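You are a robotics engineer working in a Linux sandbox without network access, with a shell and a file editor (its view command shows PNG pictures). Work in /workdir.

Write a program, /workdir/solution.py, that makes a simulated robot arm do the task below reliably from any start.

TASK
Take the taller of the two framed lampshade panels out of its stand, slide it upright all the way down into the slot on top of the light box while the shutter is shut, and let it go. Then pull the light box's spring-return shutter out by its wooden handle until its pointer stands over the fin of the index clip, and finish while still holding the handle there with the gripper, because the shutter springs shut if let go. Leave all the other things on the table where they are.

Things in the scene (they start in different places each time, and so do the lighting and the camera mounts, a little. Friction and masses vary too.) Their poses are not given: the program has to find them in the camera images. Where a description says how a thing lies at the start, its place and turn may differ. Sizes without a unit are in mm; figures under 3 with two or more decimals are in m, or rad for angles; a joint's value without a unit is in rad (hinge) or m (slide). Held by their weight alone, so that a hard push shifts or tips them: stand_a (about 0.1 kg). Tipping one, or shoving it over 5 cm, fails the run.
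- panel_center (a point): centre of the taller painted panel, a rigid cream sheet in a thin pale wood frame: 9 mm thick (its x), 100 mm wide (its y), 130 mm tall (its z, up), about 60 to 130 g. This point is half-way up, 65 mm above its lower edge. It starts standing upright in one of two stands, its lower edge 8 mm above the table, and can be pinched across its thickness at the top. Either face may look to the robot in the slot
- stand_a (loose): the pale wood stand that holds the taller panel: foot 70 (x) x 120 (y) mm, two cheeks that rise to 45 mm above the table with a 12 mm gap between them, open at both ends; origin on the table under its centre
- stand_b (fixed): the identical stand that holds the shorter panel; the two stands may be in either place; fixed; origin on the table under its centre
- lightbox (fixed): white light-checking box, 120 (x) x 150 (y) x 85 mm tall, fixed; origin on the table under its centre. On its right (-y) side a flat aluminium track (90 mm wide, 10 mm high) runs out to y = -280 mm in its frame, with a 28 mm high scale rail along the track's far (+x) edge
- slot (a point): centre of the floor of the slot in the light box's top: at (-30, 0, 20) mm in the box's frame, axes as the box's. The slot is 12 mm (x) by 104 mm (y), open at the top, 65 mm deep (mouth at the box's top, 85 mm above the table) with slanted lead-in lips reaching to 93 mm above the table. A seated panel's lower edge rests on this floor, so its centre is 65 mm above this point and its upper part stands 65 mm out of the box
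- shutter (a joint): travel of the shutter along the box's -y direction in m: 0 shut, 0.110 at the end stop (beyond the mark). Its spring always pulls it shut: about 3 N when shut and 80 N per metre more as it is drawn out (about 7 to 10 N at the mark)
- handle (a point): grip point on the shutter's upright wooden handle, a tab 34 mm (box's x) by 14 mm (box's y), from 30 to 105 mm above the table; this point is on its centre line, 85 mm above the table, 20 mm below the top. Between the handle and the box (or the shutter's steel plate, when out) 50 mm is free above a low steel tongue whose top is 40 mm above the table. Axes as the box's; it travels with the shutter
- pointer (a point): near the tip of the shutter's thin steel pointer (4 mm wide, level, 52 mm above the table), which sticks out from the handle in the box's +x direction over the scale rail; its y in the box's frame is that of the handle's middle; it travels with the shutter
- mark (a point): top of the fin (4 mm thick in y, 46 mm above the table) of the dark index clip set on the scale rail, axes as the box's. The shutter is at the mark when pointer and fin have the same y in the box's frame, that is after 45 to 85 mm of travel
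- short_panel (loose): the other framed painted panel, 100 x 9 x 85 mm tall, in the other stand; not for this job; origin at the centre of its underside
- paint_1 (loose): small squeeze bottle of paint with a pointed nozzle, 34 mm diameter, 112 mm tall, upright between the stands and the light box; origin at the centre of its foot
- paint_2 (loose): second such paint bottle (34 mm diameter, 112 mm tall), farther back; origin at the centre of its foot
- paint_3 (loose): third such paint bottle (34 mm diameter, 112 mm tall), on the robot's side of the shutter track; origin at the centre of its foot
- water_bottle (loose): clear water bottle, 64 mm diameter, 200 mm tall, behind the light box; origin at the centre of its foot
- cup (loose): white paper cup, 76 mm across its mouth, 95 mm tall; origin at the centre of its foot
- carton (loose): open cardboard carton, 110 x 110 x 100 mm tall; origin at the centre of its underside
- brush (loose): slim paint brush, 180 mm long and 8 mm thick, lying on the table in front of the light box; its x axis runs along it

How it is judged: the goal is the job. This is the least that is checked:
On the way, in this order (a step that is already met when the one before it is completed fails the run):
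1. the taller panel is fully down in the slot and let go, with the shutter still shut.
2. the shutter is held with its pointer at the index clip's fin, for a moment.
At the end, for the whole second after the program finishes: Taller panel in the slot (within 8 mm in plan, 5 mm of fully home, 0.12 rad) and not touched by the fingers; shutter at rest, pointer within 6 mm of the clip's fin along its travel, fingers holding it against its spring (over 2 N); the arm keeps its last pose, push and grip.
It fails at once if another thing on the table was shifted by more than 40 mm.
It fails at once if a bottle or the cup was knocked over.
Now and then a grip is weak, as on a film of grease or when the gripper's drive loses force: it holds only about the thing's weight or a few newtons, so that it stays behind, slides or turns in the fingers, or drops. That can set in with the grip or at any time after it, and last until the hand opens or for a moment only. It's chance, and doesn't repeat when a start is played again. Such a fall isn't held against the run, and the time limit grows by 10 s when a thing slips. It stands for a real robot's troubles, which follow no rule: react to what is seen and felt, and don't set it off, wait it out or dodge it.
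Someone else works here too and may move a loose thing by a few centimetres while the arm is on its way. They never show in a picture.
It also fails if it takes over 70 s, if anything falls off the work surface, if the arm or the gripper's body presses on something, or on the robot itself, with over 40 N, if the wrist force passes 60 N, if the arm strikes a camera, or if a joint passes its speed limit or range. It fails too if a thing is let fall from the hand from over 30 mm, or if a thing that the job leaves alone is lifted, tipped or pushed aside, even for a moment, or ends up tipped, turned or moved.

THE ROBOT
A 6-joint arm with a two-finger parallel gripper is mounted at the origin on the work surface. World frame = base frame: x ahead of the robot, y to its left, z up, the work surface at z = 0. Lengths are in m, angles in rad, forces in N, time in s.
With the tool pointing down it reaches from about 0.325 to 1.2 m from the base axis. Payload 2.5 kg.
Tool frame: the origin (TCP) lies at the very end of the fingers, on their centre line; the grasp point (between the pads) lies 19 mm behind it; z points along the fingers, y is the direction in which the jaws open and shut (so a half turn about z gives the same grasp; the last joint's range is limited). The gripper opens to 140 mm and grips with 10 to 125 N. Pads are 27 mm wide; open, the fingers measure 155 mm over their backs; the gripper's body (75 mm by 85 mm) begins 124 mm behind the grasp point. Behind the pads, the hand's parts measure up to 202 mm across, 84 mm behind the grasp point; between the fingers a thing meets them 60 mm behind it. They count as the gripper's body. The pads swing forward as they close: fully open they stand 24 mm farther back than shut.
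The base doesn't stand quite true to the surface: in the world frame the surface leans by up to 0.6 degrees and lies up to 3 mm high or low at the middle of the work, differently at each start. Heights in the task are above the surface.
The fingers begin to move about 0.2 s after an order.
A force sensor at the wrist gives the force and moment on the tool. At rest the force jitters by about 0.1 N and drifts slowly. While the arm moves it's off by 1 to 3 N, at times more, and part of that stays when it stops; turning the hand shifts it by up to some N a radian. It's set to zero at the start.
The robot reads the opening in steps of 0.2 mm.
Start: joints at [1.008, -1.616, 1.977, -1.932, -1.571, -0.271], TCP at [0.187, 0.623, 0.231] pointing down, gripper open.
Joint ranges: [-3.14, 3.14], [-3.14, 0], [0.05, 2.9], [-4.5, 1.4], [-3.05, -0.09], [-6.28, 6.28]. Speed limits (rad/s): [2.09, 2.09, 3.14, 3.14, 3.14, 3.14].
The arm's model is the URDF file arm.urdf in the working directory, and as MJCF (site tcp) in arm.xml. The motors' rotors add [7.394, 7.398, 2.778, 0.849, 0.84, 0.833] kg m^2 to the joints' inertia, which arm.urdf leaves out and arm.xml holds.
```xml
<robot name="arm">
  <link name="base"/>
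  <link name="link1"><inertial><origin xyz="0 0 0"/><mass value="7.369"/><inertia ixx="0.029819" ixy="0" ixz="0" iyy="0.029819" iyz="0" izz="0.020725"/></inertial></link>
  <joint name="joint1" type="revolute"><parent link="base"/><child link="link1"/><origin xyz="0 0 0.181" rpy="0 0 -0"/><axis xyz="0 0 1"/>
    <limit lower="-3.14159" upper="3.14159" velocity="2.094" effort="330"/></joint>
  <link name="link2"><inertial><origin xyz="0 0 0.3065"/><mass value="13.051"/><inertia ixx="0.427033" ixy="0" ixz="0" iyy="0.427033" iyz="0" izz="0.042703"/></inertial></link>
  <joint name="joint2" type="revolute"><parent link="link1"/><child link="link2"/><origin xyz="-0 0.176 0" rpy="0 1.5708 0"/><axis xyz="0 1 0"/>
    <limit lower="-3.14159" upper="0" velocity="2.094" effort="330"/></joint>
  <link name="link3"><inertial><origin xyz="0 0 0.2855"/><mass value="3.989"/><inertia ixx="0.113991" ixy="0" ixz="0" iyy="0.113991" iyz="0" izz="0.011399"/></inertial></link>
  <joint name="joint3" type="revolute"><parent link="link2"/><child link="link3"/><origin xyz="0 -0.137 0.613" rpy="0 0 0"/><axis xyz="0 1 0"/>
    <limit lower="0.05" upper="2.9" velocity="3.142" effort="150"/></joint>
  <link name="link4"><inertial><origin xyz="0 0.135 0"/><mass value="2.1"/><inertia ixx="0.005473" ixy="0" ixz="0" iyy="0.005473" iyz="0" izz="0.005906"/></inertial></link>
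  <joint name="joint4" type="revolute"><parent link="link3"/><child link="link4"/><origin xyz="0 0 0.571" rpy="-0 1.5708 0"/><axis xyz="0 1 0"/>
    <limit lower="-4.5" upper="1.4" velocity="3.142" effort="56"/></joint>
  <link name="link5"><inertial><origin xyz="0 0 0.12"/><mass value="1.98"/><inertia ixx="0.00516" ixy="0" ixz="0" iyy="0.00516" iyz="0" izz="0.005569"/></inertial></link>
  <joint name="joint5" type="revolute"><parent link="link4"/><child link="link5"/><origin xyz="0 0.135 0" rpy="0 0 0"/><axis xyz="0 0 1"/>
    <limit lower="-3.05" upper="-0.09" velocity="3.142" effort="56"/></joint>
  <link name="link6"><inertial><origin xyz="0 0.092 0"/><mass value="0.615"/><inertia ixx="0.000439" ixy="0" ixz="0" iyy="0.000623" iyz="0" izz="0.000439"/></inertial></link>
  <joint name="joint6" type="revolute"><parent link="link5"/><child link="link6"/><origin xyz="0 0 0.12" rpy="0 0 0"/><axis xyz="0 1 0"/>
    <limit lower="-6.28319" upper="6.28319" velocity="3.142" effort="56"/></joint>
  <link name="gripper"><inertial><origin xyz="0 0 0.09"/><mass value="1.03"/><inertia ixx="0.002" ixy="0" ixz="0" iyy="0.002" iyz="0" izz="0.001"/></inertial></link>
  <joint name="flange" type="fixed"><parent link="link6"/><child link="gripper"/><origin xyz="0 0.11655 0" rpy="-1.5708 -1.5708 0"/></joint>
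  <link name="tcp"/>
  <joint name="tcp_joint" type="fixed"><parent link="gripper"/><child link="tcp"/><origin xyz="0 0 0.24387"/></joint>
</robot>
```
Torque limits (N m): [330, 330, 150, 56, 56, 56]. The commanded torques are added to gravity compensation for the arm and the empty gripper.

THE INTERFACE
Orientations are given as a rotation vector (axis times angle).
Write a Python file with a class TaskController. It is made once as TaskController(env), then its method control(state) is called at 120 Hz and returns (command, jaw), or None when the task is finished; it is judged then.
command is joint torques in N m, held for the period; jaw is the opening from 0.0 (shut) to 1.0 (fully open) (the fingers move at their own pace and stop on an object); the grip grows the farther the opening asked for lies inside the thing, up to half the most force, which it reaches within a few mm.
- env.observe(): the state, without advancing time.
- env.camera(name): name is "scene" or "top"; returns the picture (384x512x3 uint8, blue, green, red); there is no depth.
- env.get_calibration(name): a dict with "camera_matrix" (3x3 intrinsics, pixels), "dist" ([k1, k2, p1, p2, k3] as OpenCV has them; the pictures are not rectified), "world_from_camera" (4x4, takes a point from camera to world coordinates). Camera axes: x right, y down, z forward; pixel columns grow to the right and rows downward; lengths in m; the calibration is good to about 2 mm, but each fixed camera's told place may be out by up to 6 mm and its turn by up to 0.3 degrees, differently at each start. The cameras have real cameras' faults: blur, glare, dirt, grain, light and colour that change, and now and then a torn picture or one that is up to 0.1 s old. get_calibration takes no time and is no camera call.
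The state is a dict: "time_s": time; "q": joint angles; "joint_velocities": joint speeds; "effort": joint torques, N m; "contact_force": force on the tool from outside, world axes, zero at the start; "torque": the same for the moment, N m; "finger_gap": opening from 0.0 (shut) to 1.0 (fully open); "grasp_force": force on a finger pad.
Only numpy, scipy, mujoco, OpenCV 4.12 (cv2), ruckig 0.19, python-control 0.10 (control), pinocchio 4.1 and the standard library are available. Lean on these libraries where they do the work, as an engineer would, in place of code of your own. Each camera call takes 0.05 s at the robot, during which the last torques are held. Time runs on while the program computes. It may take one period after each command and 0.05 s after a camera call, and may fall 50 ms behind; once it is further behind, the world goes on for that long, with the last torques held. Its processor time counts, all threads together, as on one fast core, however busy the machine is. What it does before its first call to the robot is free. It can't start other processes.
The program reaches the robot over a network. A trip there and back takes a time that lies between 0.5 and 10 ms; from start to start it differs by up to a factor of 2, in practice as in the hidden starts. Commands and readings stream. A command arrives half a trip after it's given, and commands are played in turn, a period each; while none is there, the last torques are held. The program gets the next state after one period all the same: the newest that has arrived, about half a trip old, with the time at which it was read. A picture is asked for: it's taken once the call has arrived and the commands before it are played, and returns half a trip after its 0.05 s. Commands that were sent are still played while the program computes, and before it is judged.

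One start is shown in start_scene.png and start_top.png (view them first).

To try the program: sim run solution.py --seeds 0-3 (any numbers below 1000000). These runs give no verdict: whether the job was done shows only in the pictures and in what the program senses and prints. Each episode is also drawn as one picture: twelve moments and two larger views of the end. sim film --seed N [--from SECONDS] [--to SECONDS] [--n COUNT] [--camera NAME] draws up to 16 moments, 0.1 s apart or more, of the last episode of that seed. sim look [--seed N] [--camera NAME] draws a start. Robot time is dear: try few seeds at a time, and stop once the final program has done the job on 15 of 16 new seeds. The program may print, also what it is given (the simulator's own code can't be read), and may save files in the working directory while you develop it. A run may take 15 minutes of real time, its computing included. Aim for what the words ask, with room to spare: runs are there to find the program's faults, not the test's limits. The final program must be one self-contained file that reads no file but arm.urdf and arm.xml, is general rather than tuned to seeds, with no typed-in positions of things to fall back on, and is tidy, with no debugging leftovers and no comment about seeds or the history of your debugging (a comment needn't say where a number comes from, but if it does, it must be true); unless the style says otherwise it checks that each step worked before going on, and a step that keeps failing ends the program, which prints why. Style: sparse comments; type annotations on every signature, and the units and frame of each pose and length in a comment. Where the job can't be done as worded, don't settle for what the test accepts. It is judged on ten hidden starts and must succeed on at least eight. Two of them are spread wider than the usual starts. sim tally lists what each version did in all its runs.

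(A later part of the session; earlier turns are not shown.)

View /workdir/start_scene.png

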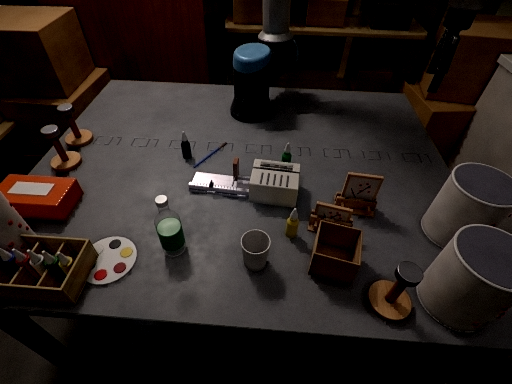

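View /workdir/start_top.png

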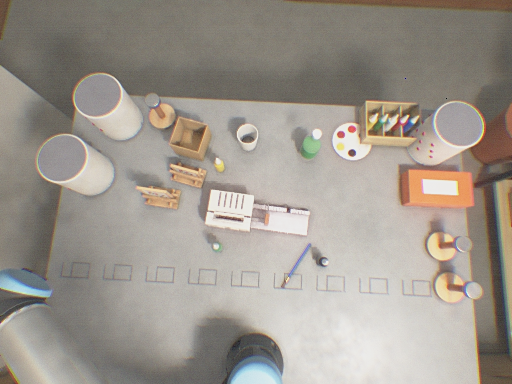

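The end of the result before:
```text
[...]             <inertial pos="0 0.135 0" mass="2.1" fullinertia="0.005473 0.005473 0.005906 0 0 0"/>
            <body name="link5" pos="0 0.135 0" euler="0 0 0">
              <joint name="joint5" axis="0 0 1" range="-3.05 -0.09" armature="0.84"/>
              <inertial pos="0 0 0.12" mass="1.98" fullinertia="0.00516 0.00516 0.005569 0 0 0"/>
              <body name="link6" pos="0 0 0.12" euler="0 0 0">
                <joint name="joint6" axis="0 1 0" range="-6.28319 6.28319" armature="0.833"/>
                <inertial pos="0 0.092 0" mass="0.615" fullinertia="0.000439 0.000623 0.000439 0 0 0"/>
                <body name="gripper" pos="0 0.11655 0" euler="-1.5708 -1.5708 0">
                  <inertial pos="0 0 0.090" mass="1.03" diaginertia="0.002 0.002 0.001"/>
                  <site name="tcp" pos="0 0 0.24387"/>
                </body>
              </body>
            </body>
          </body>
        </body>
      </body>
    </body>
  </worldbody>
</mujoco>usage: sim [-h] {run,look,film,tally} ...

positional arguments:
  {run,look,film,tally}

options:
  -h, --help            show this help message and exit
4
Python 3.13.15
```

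```bash
cd /workdir; for c in run look film tally; do sim $c --help; done; ls pics; python -c "
import cv2
a=cv2.imread('start_scene.png')[130:290,170:400];b=cv2.imread('start_top.png')[110:270,110:340]
import numpy as np
cv2.imwrite('z.png',cv2.resize(np.vstack([a,b]),None,fx=5,fy=5,interpolation=cv2.INTER_CUBIC))"; pip list 2>/dev/null
```

View /workdir/z.png

```text
usage: sim run [-h] [--seeds SEEDS] [--film] program

positional arguments:
  program

options:
  -h, --help     show this help message and exit
  --seeds SEEDS
  --film
usage: sim look [-h] [--seed SEED] [--camera CAMERA]

options:
  -h, --help       show this help message and exit
  --seed SEED
  --camera CAMERA
usage: sim film [-h] [--seed SEED] [--from START] [--to STOP] [--n N]
                [--camera CAMERA]

options:
  -h, --help       show this help message and exit
  --seed SEED
  --from START
  --to STOP
  --n N
  --camera CAMERA
usage: sim tally [-h] [program]

positional arguments:
  program

options:
  -h, --help  show this help message and exit
```

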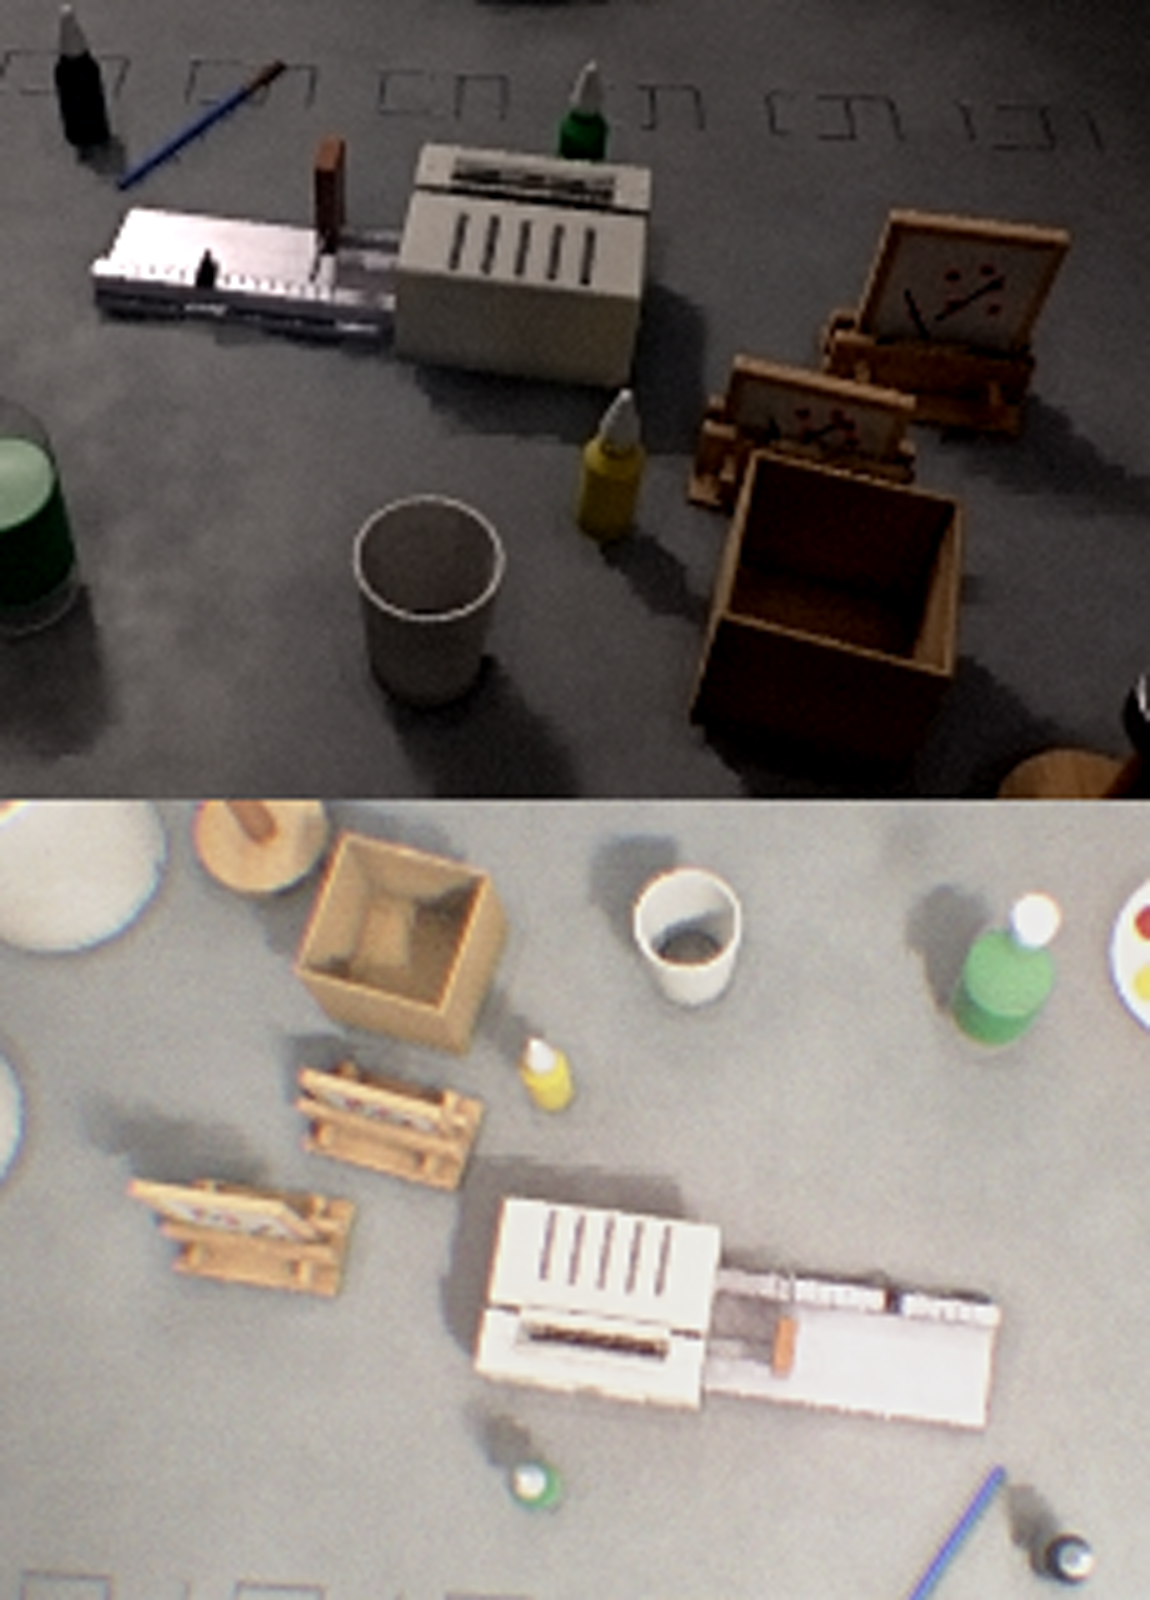

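```bash
cd /workdir; mkdir -p data dev; cat > dev/grab.py <<'E'
import numpy as np, pickle, time, os, glob
class TaskController:
    def __init__(s, env):
        s.env=env; s.n=0
        d={'cal':{c:env.get_calibration(c) for c in('scene','top')},'img':{'scene':[],'top':[]},'t':[]}
        for i in range(5):
            for c in ('scene','top'):
                d['img'][c].append(env.camera(c)); d['t'].append(env.observe()['time_s'])
        st=env.observe(); d['st']=st
        k=len(glob.glob('/workdir/data/g*.pkl'))
        print(os.getcwd(),d['t'],st, d['cal'])
        pickle.dump(d,open('/workdir/data/g_%d.pkl'%time.time_ns(),'wb'))
    def control(s,state): return None
E
time sim run dev/grab.py --seeds 0-1; ls data pics
```

```text
seed 0: ran (1.88 s)
  peaks (forces smoothed over 0.04 s; joint_speed as a share of its limit): {'wrist_N': 0.42, 'joint_speed': 0.0}
  printed:
    /workdir [0.0583, 0.1167, 0.175, 0.2333, 0.2917, 0.35, 0.4083, 0.4667, 0.525, 0.5833] {'time_s': 0.5833, 'q': array([ 1.00801484, -1.615894  ,  1.97826379, -1.93163185, -1.57074006,
           -0.2710113 ]), 'joint_velocities': array([ 0.00141961,  0.0009588 , -0.0007493 ,  0.00158917, -0.00012095,
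           -0.00158292]), 'effort': array([ 5.39879585e-03, -4.06112056e+01, -4.45961203e+01, -4.22503372e+00,
           -1.22503815e-02, -5.96641283e-03]), 'contact_force': array([-0.08792661, -0.00200933, -0.1001588 ]), 'torque': array([-0.0082389 ,  0.00701901, -0.0011657 ]), 'grasp_force': 0.0, 'finger_gap': 1.0006142857142855} {'scene': {'camera_matrix': array([[304.408,   0.   , 250.172],
           [  0.   , 304.104, 190.58 ],
           [  0.   ,   0.   ,   1.   ]]), 'dist': array([0., 0., 0., 0., 0.]), 'world_from_camera': array([[-0.08883742,  0.71351934, -0.69498063,  1.19590673],
           [ 0.99597377,  0.07204493, -0.05334578,  0.07800248],
           [ 0.01200659, -0.69692158, -0.71704683,  0.73216253],
           [ 0.        ,  0.        ,  0.        ,  1.        ]])}, 'top': {'camera_matrix': array([[330.53333333,   0.        , 255.5       ],
           [  0.        , 330.53333333, 191.5       ],
           [  0.        ,   0.        ,   1.        ]]), 'dist': array([-0.,  0.,  0.,  0.,  0.]), 'world_from_camera': array([[-0.02493848, -0.97635037,  0.21475107,  0.32639692],
           [-0.99965856,  0.02603169,  0.0022635 ,  0.01095758],
           [-0.0078003 , -0.2146213 , -0.97666619,  1.19650461],
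           [ 0.        ,  0.        ,  0.        ,  1.        ]])}}
seed 1: ran (1.87 s)
  peaks (forces smoothed over 0.04 s; joint_speed as a share of its limit): {'wrist_N': 0.43, 'joint_speed': 0.0}
  printed:
    /workdir [0.0583, 0.1167, 0.175, 0.225, 0.2833, 0.3417, 0.4, 0.4583, 0.5167, 0.575] {'time_s': 0.575, 'q': array([ 1.00800834, -1.61589334,  1.97828408, -1.93161414, -1.5707643 ,
           -0.2709876 ]), 'joint_velocities': array([-0.000413  , -0.00018627, -0.00014398, -0.00155661,  0.00080231,
           -0.00174917]), 'effort': array([-4.44933969e-01, -3.98753306e+01, -4.47499121e+01, -4.27615769e+00,
            1.59846484e-02,  1.35333586e-02]), 'contact_force': array([ 0.04360244, -0.01081002,  0.07025706]), 'torque': array([-0.01222096, -0.00483178, -0.01650646]), 'grasp_force': 0.0, 'finger_gap': 1.0006142857142855} {'scene': {'camera_matrix': array([[304.408,   0.   , 250.172],
           [  0.   , 304.104, 190.58 ],
           [  0.   ,   0.   ,   1.   ]]), 'dist': array([0., 0., 0., 0., 0.]), 'world_from_camera': array([[-0.04150785,  0.69269987, -0.72003055,  1.20426374],
           [ 0.99911134,  0.03405878, -0.02483012,  0.06103946],
           [ 0.00732354, -0.72042133, -0.693498  ,  0.68549313],
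           [ 0.        ,  0.        ,  0.        ,  1.        ]])}, 'top': {'camera_matrix': array([[330.53333333,   0.        , 255.5       ],
           [  0.        , 330.53333333, 191.5       ],
           [  0.        ,   0.        ,   1.        ]]), 'dist': array([-0.,  0.,  0.,  0.,  0.]), 'world_from_camera': array([[-3.94899147e-02, -9.75921636e-01,  2.14516914e-01,
             3.18756402e-01],
           [-9.99180860e-01,  4.04670563e-02,  1.63664640e-04,
             2.88565020e-02],
           [-8.84059190e-03, -2.14334732e-01, -9.76720260e-01,
             1.21685700e+00],
           [ 0.00000000e+00,  0.00000000e+00,  0.00000000e+00,
             1.00000000e+00]])}}
2 run
data:
g_1799215650621094912.pkl
g_1799215650916666221.pkl

pics:

real	0m15.345s
user	0m0.058s
sys	0m0.026s
```

```bash
cd /workdir; sed -i 's/^        print.*//' dev/grab.py; sim run dev/grab.py --seeds 2-23 | grep -c ran; cd data; i=0; for f in $(ls g_*.pkl); do mv $f s$i.pkl; i=$((i+1)); done; cd ..; cat > dev/mont.py <<'E'
import pickle,cv2,numpy as np
for c in('top','scene'):
  for k in range(2):
    ims=[pickle.load(open(f'data/s{i}.pkl','rb'))['img'][c][0] for i in range(12*k,12*k+12)]
    cv2.imwrite(f'm_{c}{k}.png',np.vstack([np.hstack(ims[r*3:r*3+3]) for r in range(4)]))
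E
python dev/mont.py; sim look --seed 3; ls pics
```

View /workdir/m_top0.png

View /workdir/m_scene0.png

```text
22
picture: /workdir/pics/look_1.png
look_1.png
```

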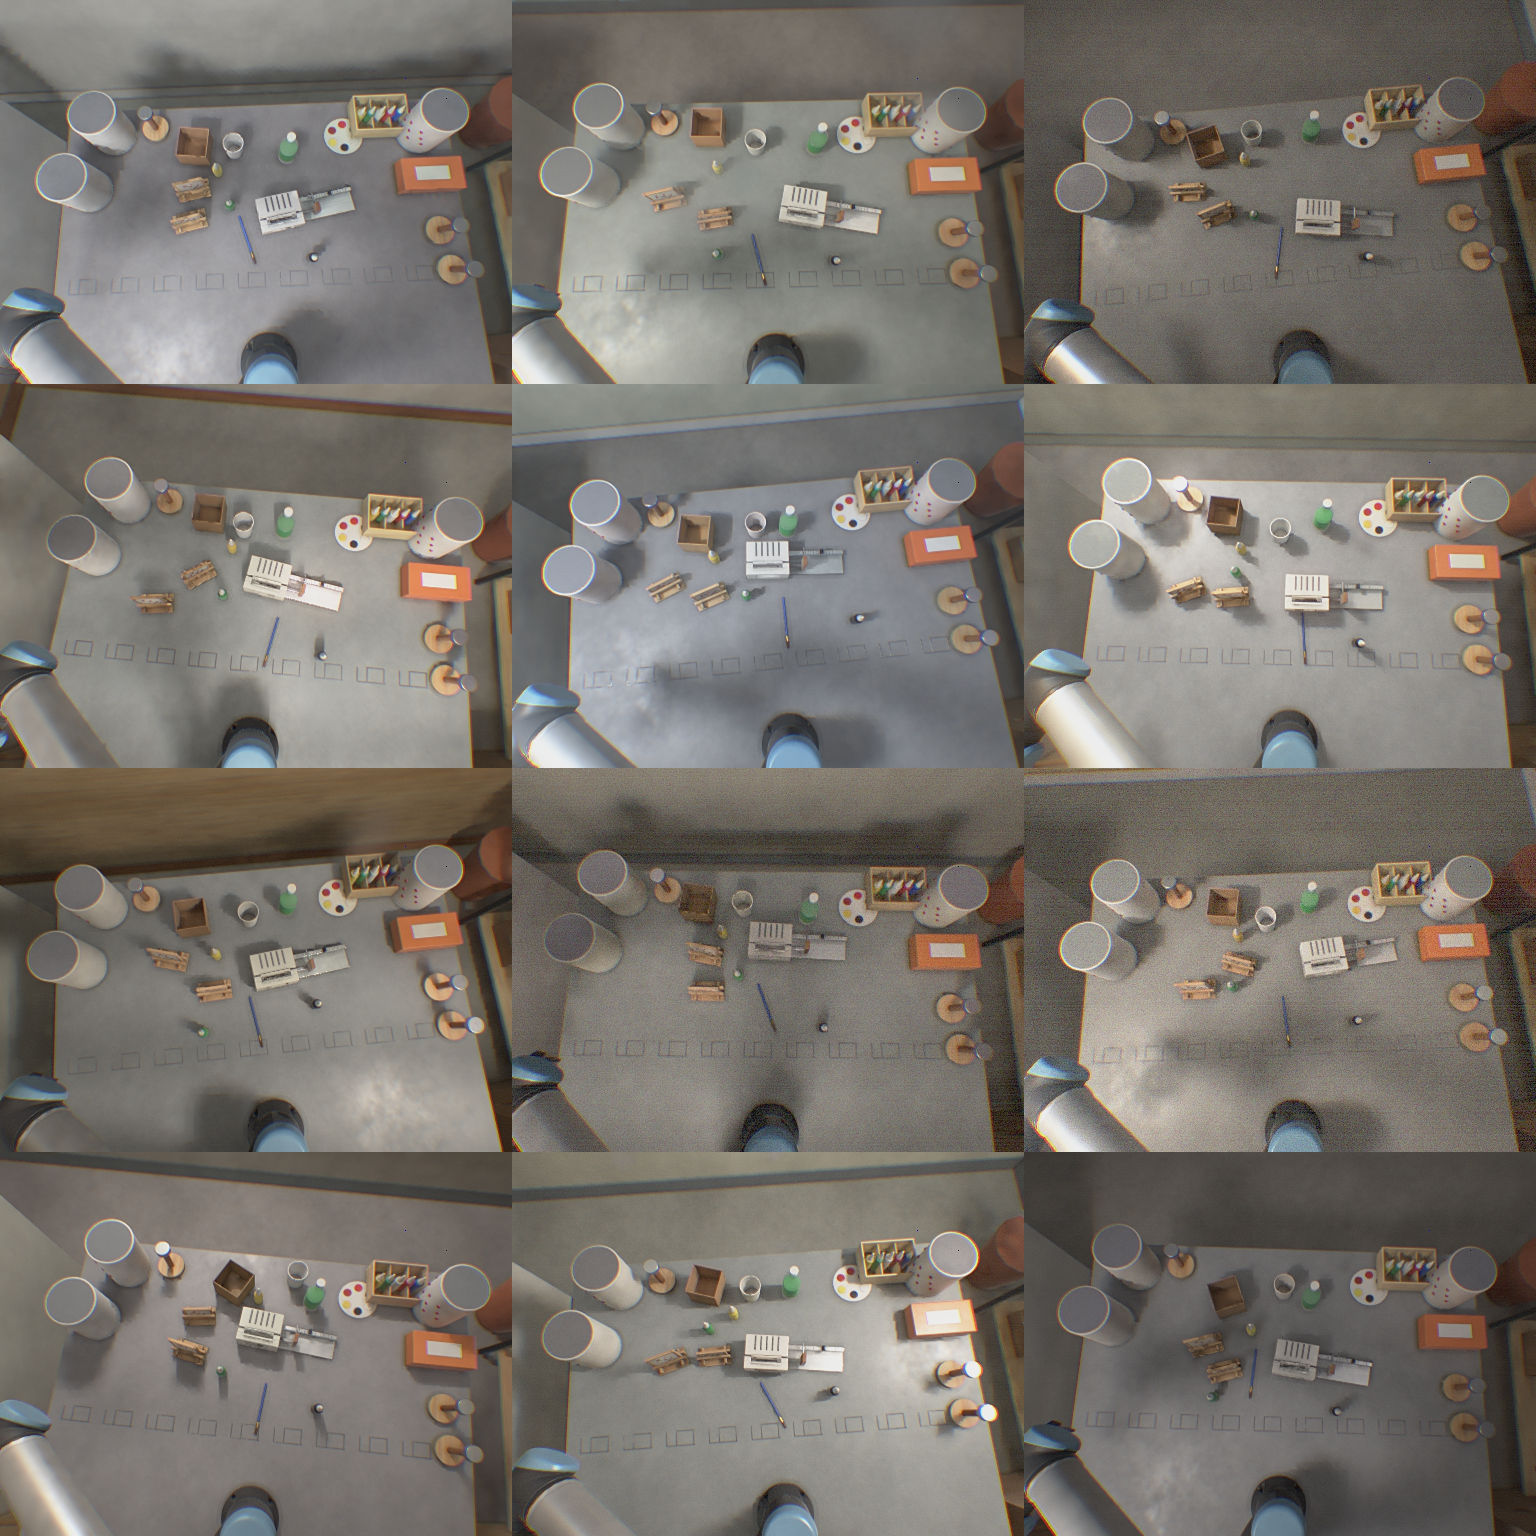

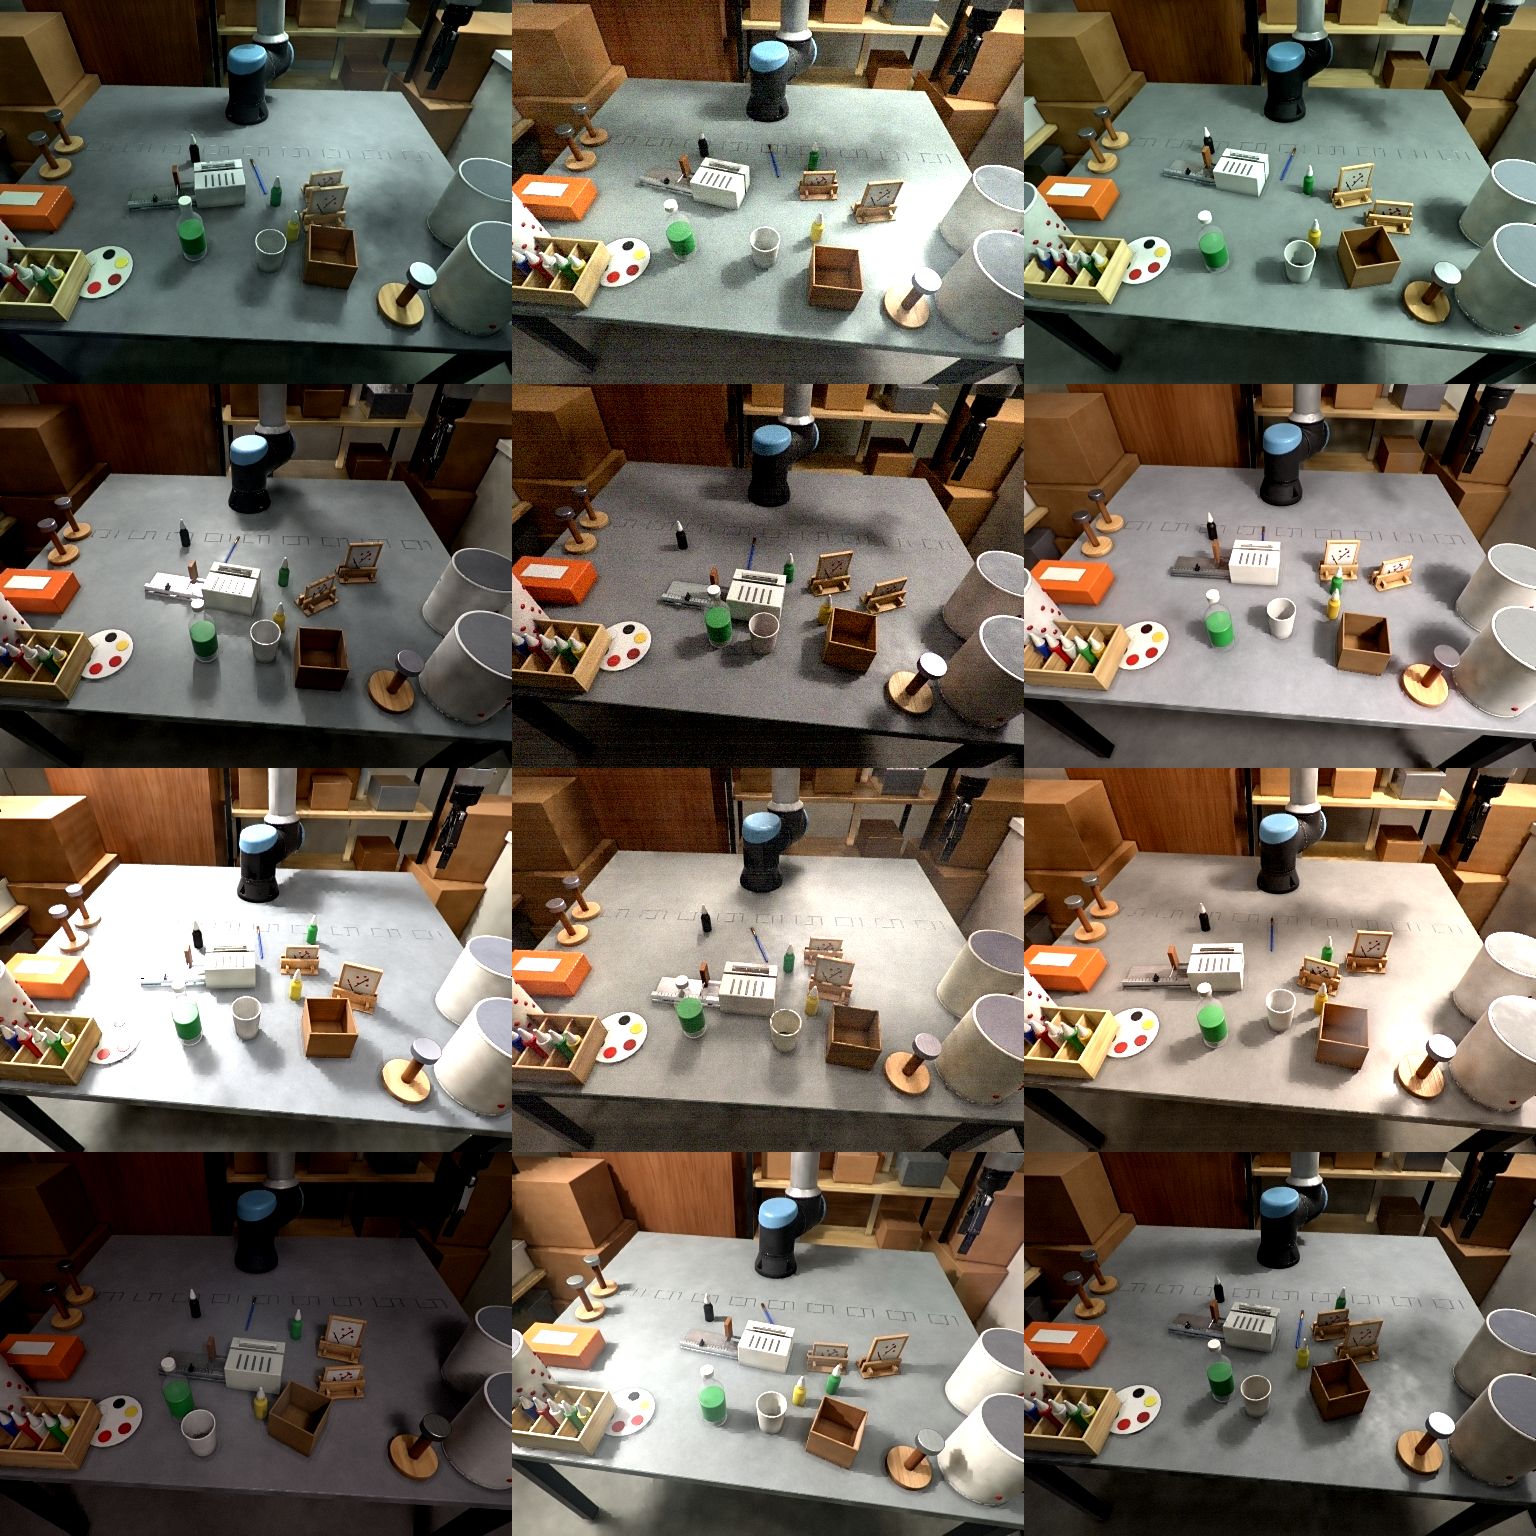

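```bash
cd /workdir; sim look --seed 3 --camera foo; python -c "
import cv2,pickle,numpy as np
print(cv2.imread('pics/look_1.png').shape)
def av(i,c): return np.mean(pickle.load(open(f'data/s{i}.pkl','rb'))['img'][c],0).astype(np.uint8)
R=[]
for i,(a,b) in {1:((120,170),(110,135)),5:((130,175),(130,130)),10:((120,165),(155,150))}.items():
  R.append(np.hstack([av(i,'top')[a[1]:a[1]+80,a[0]+130:a[0]+260] if i!=10 else av(i,'top')[165:245,220:350],av(i,'scene')[b[1]:b[1]+80,b[0]:b[0]+130]]))
cv2.imwrite('z.png',cv2.resize(np.vstack(R),None,fx=6.5,fy=6.5,interpolation=cv2.INTER_CUBIC))
for i in range(24):
  d=pickle.load(open(f'data/s{i}.pkl','rb'));print(i,[(d['cal'][c]['dist'].round(3).tolist(),d['cal'][c]['camera_matrix'][0,0].round(1),d['cal'][c]['world_from_camera'][:3,3].round(3)) for c in('top','scene')])
"
```

View /workdir/z.png

View /workdir/m_top1.png

View /workdir/m_scene1.png

```text
(384, 512, 3)
0 [([-0.0, 0.0, 0.0, 0.0, 0.0], np.float64(330.5), array([0.319, 0.029, 1.217])), ([0.0, 0.0, 0.0, 0.0, 0.0], np.float64(304.4), array([1.204, 0.061, 0.685]))]
1 [([-0.0, 0.0, 0.0, 0.0, 0.0], np.float64(330.5), array([0.326, 0.011, 1.197])), ([0.0, 0.0, 0.0, 0.0, 0.0], np.float64(304.4), array([1.196, 0.078, 0.732]))]
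2 [([-0.0, 0.0, 0.0, 0.0, 0.0], np.float64(330.5), array([0.318, 0.037, 1.219])), ([0.0, 0.0, 0.0, 0.0, 0.0], np.float64(304.4), array([1.214, 0.083, 0.716]))]
3 [([-0.0, 0.0, 0.0, 0.0, 0.0], np.float64(330.5), array([0.317, 0.017, 1.223])), ([0.0, 0.0, 0.0, 0.0, 0.0], np.float64(304.4), array([1.216, 0.099, 0.715]))]
4 [([-0.0, 0.0, 0.0, 0.0, 0.0], np.float64(330.5), array([0.319, 0.03 , 1.205])), ([0.0, 0.0, 0.0, 0.0, 0.0], np.float64(304.4), array([1.202, 0.064, 0.715]))]
5 [([-0.0, 0.0, 0.0, 0.0, 0.0], np.float64(330.5), array([0.321, 0.025, 1.216])), ([0.0, 0.0, 0.0, 0.0, 0.0], np.float64(304.4), array([1.207, 0.071, 0.721]))]
6 [([-0.0, 0.0, 0.0, 0.0, 0.0], np.float64(330.5), array([0.345, 0.038, 1.211])), ([0.0, 0.0, 0.0, 0.0, 0.0], np.float64(304.4), array([1.231, 0.082, 0.687]))]
7 [([-0.0, 0.0, 0.0, 0.0, 0.0], np.float64(330.5), array([0.354, 0.012, 1.212])), ([0.0, 0.0, 0.0, 0.0, 0.0], np.float64(304.4), array([1.203, 0.075, 0.72 ]))]
8 [([-0.0, 0.0, 0.0, 0.0, 0.0], np.float64(330.5), array([0.327, 0.032, 1.22 ])), ([0.0, 0.0, 0.0, 0.0, 0.0], np.float64(304.4), array([1.208, 0.092, 0.697]))]
9 [([-0.0, 0.0, 0.0, 0.0, 0.0], np.float64(330.5), array([0.3  , 0.009, 1.199])), ([0.0, 0.0, 0.0, 0.0, 0.0], np.float64(304.4), array([1.187, 0.059, 0.695]))]
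10 [([-0.0, 0.0, 0.0, 0.0, 0.0], np.float64(330.5), array([0.32 , 0.041, 1.208])), ([0.0, 0.0, 0.0, 0.0, 0.0], np.float64(304.4), array([1.198, 0.091, 0.73 ]))]
11 [([-0.0, 0.0, 0.0, 0.0, 0.0], np.float64(330.5), array([0.354, 0.014, 1.228])), ([0.0, 0.0, 0.0, 0.0, 0.0], np.float64(304.4), array([1.204, 0.084, 0.711]))]
12 [([-0.0, 0.0, 0.0, 0.0, 0.0], np.float64(330.5), array([0.311, 0.024, 1.222])), ([0.0, 0.0, 0.0, 0.0, 0.0], np.float64(304.4), array([1.188, 0.101, 0.714]))]
13 [([-0.0, 0.0, 0.0, 0.0, 0.0], np.float64(330.5), array([0.35 , 0.022, 1.223])), ([0.0, 0.0, 0.0, 0.0, 0.0], np.float64(304.4), array([1.224, 0.081, 0.715]))]
14 [([-0.0, 0.0, 0.0, 0.0, 0.0], np.float64(330.5), array([0.334, 0.032, 1.211])), ([0.0, 0.0, 0.0, 0.0, 0.0], np.float64(304.4), array([1.211, 0.074, 0.711]))]
15 [([-0.0, 0.0, 0.0, 0.0, 0.0], np.float64(330.5), array([0.314, 0.023, 1.217])), ([0.0, 0.0, 0.0, 0.0, 0.0], np.float64(304.4), array([1.196, 0.052, 0.7  ]))]
16 [([-0.0, 0.0, 0.0, 0.0, 0.0], np.float64(330.5), array([0.321, 0.011, 1.22 ])), ([0.0, 0.0, 0.0, 0.0, 0.0], np.float64(304.4), array([1.221, 0.082, 0.703]))]
17 [([-0.0, 0.0, 0.0, 0.0, 0.0], np.float64(330.5), array([0.344, 0.03 , 1.206])), ([0.0, 0.0, 0.0, 0.0, 0.0], np.float64(304.4), array([1.207, 0.061, 0.717]))]
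18 [([-0.0, 0.0, 0.0, 0.0, 0.0], np.float64(330.5), array([0.335, 0.014, 1.213])), ([0.0, 0.0, 0.0, 0.0, 0.0], np.float64(304.4), array([1.221, 0.072, 0.709]))]
19 [([-0.0, 0.0, 0.0, 0.0, 0.0], np.float64(330.5), array([0.319, 0.009, 1.218])), ([0.0, 0.0, 0.0, 0.0, 0.0], np.float64(304.4), array([1.202, 0.084, 0.703]))]
20 [([-0.0, 0.0, 0.0, 0.0, 0.0], np.float64(330.5), array([0.351, 0.05 , 1.208])), ([0.0, 0.0, 0.0, 0.0, 0.0], np.float64(304.4), array([1.203, 0.066, 0.726]))]
21 [([-0.0, 0.0, 0.0, 0.0, 0.0], np.float64(330.5), array([0.334, 0.053, 1.221])), ([0.0, 0.0, 0.0, 0.0, 0.0], np.float64(304.4), array([1.204, 0.072, 0.735]))]
22 [([-0.0, 0.0, 0.0, 0.0, 0.0], np.float64(330.5), array([0.318, 0.019, 1.192])), ([0.0, 0.0, 0.0, 0.0, 0.0], np.float64(304.4), array([1.211, 0.1  , 0.719]))]
23 [([-0.0, 0.0, 0.0, 0.0, 0.0], np.float64(330.5), array([0.327, 0.038, 1.23 ])), ([0.0, 0.0, 0.0, 0.0, 0.0], np.float64(304.4), array([1.2 , 0.09, 0.71]))]
refused: cameras: scene, top
```

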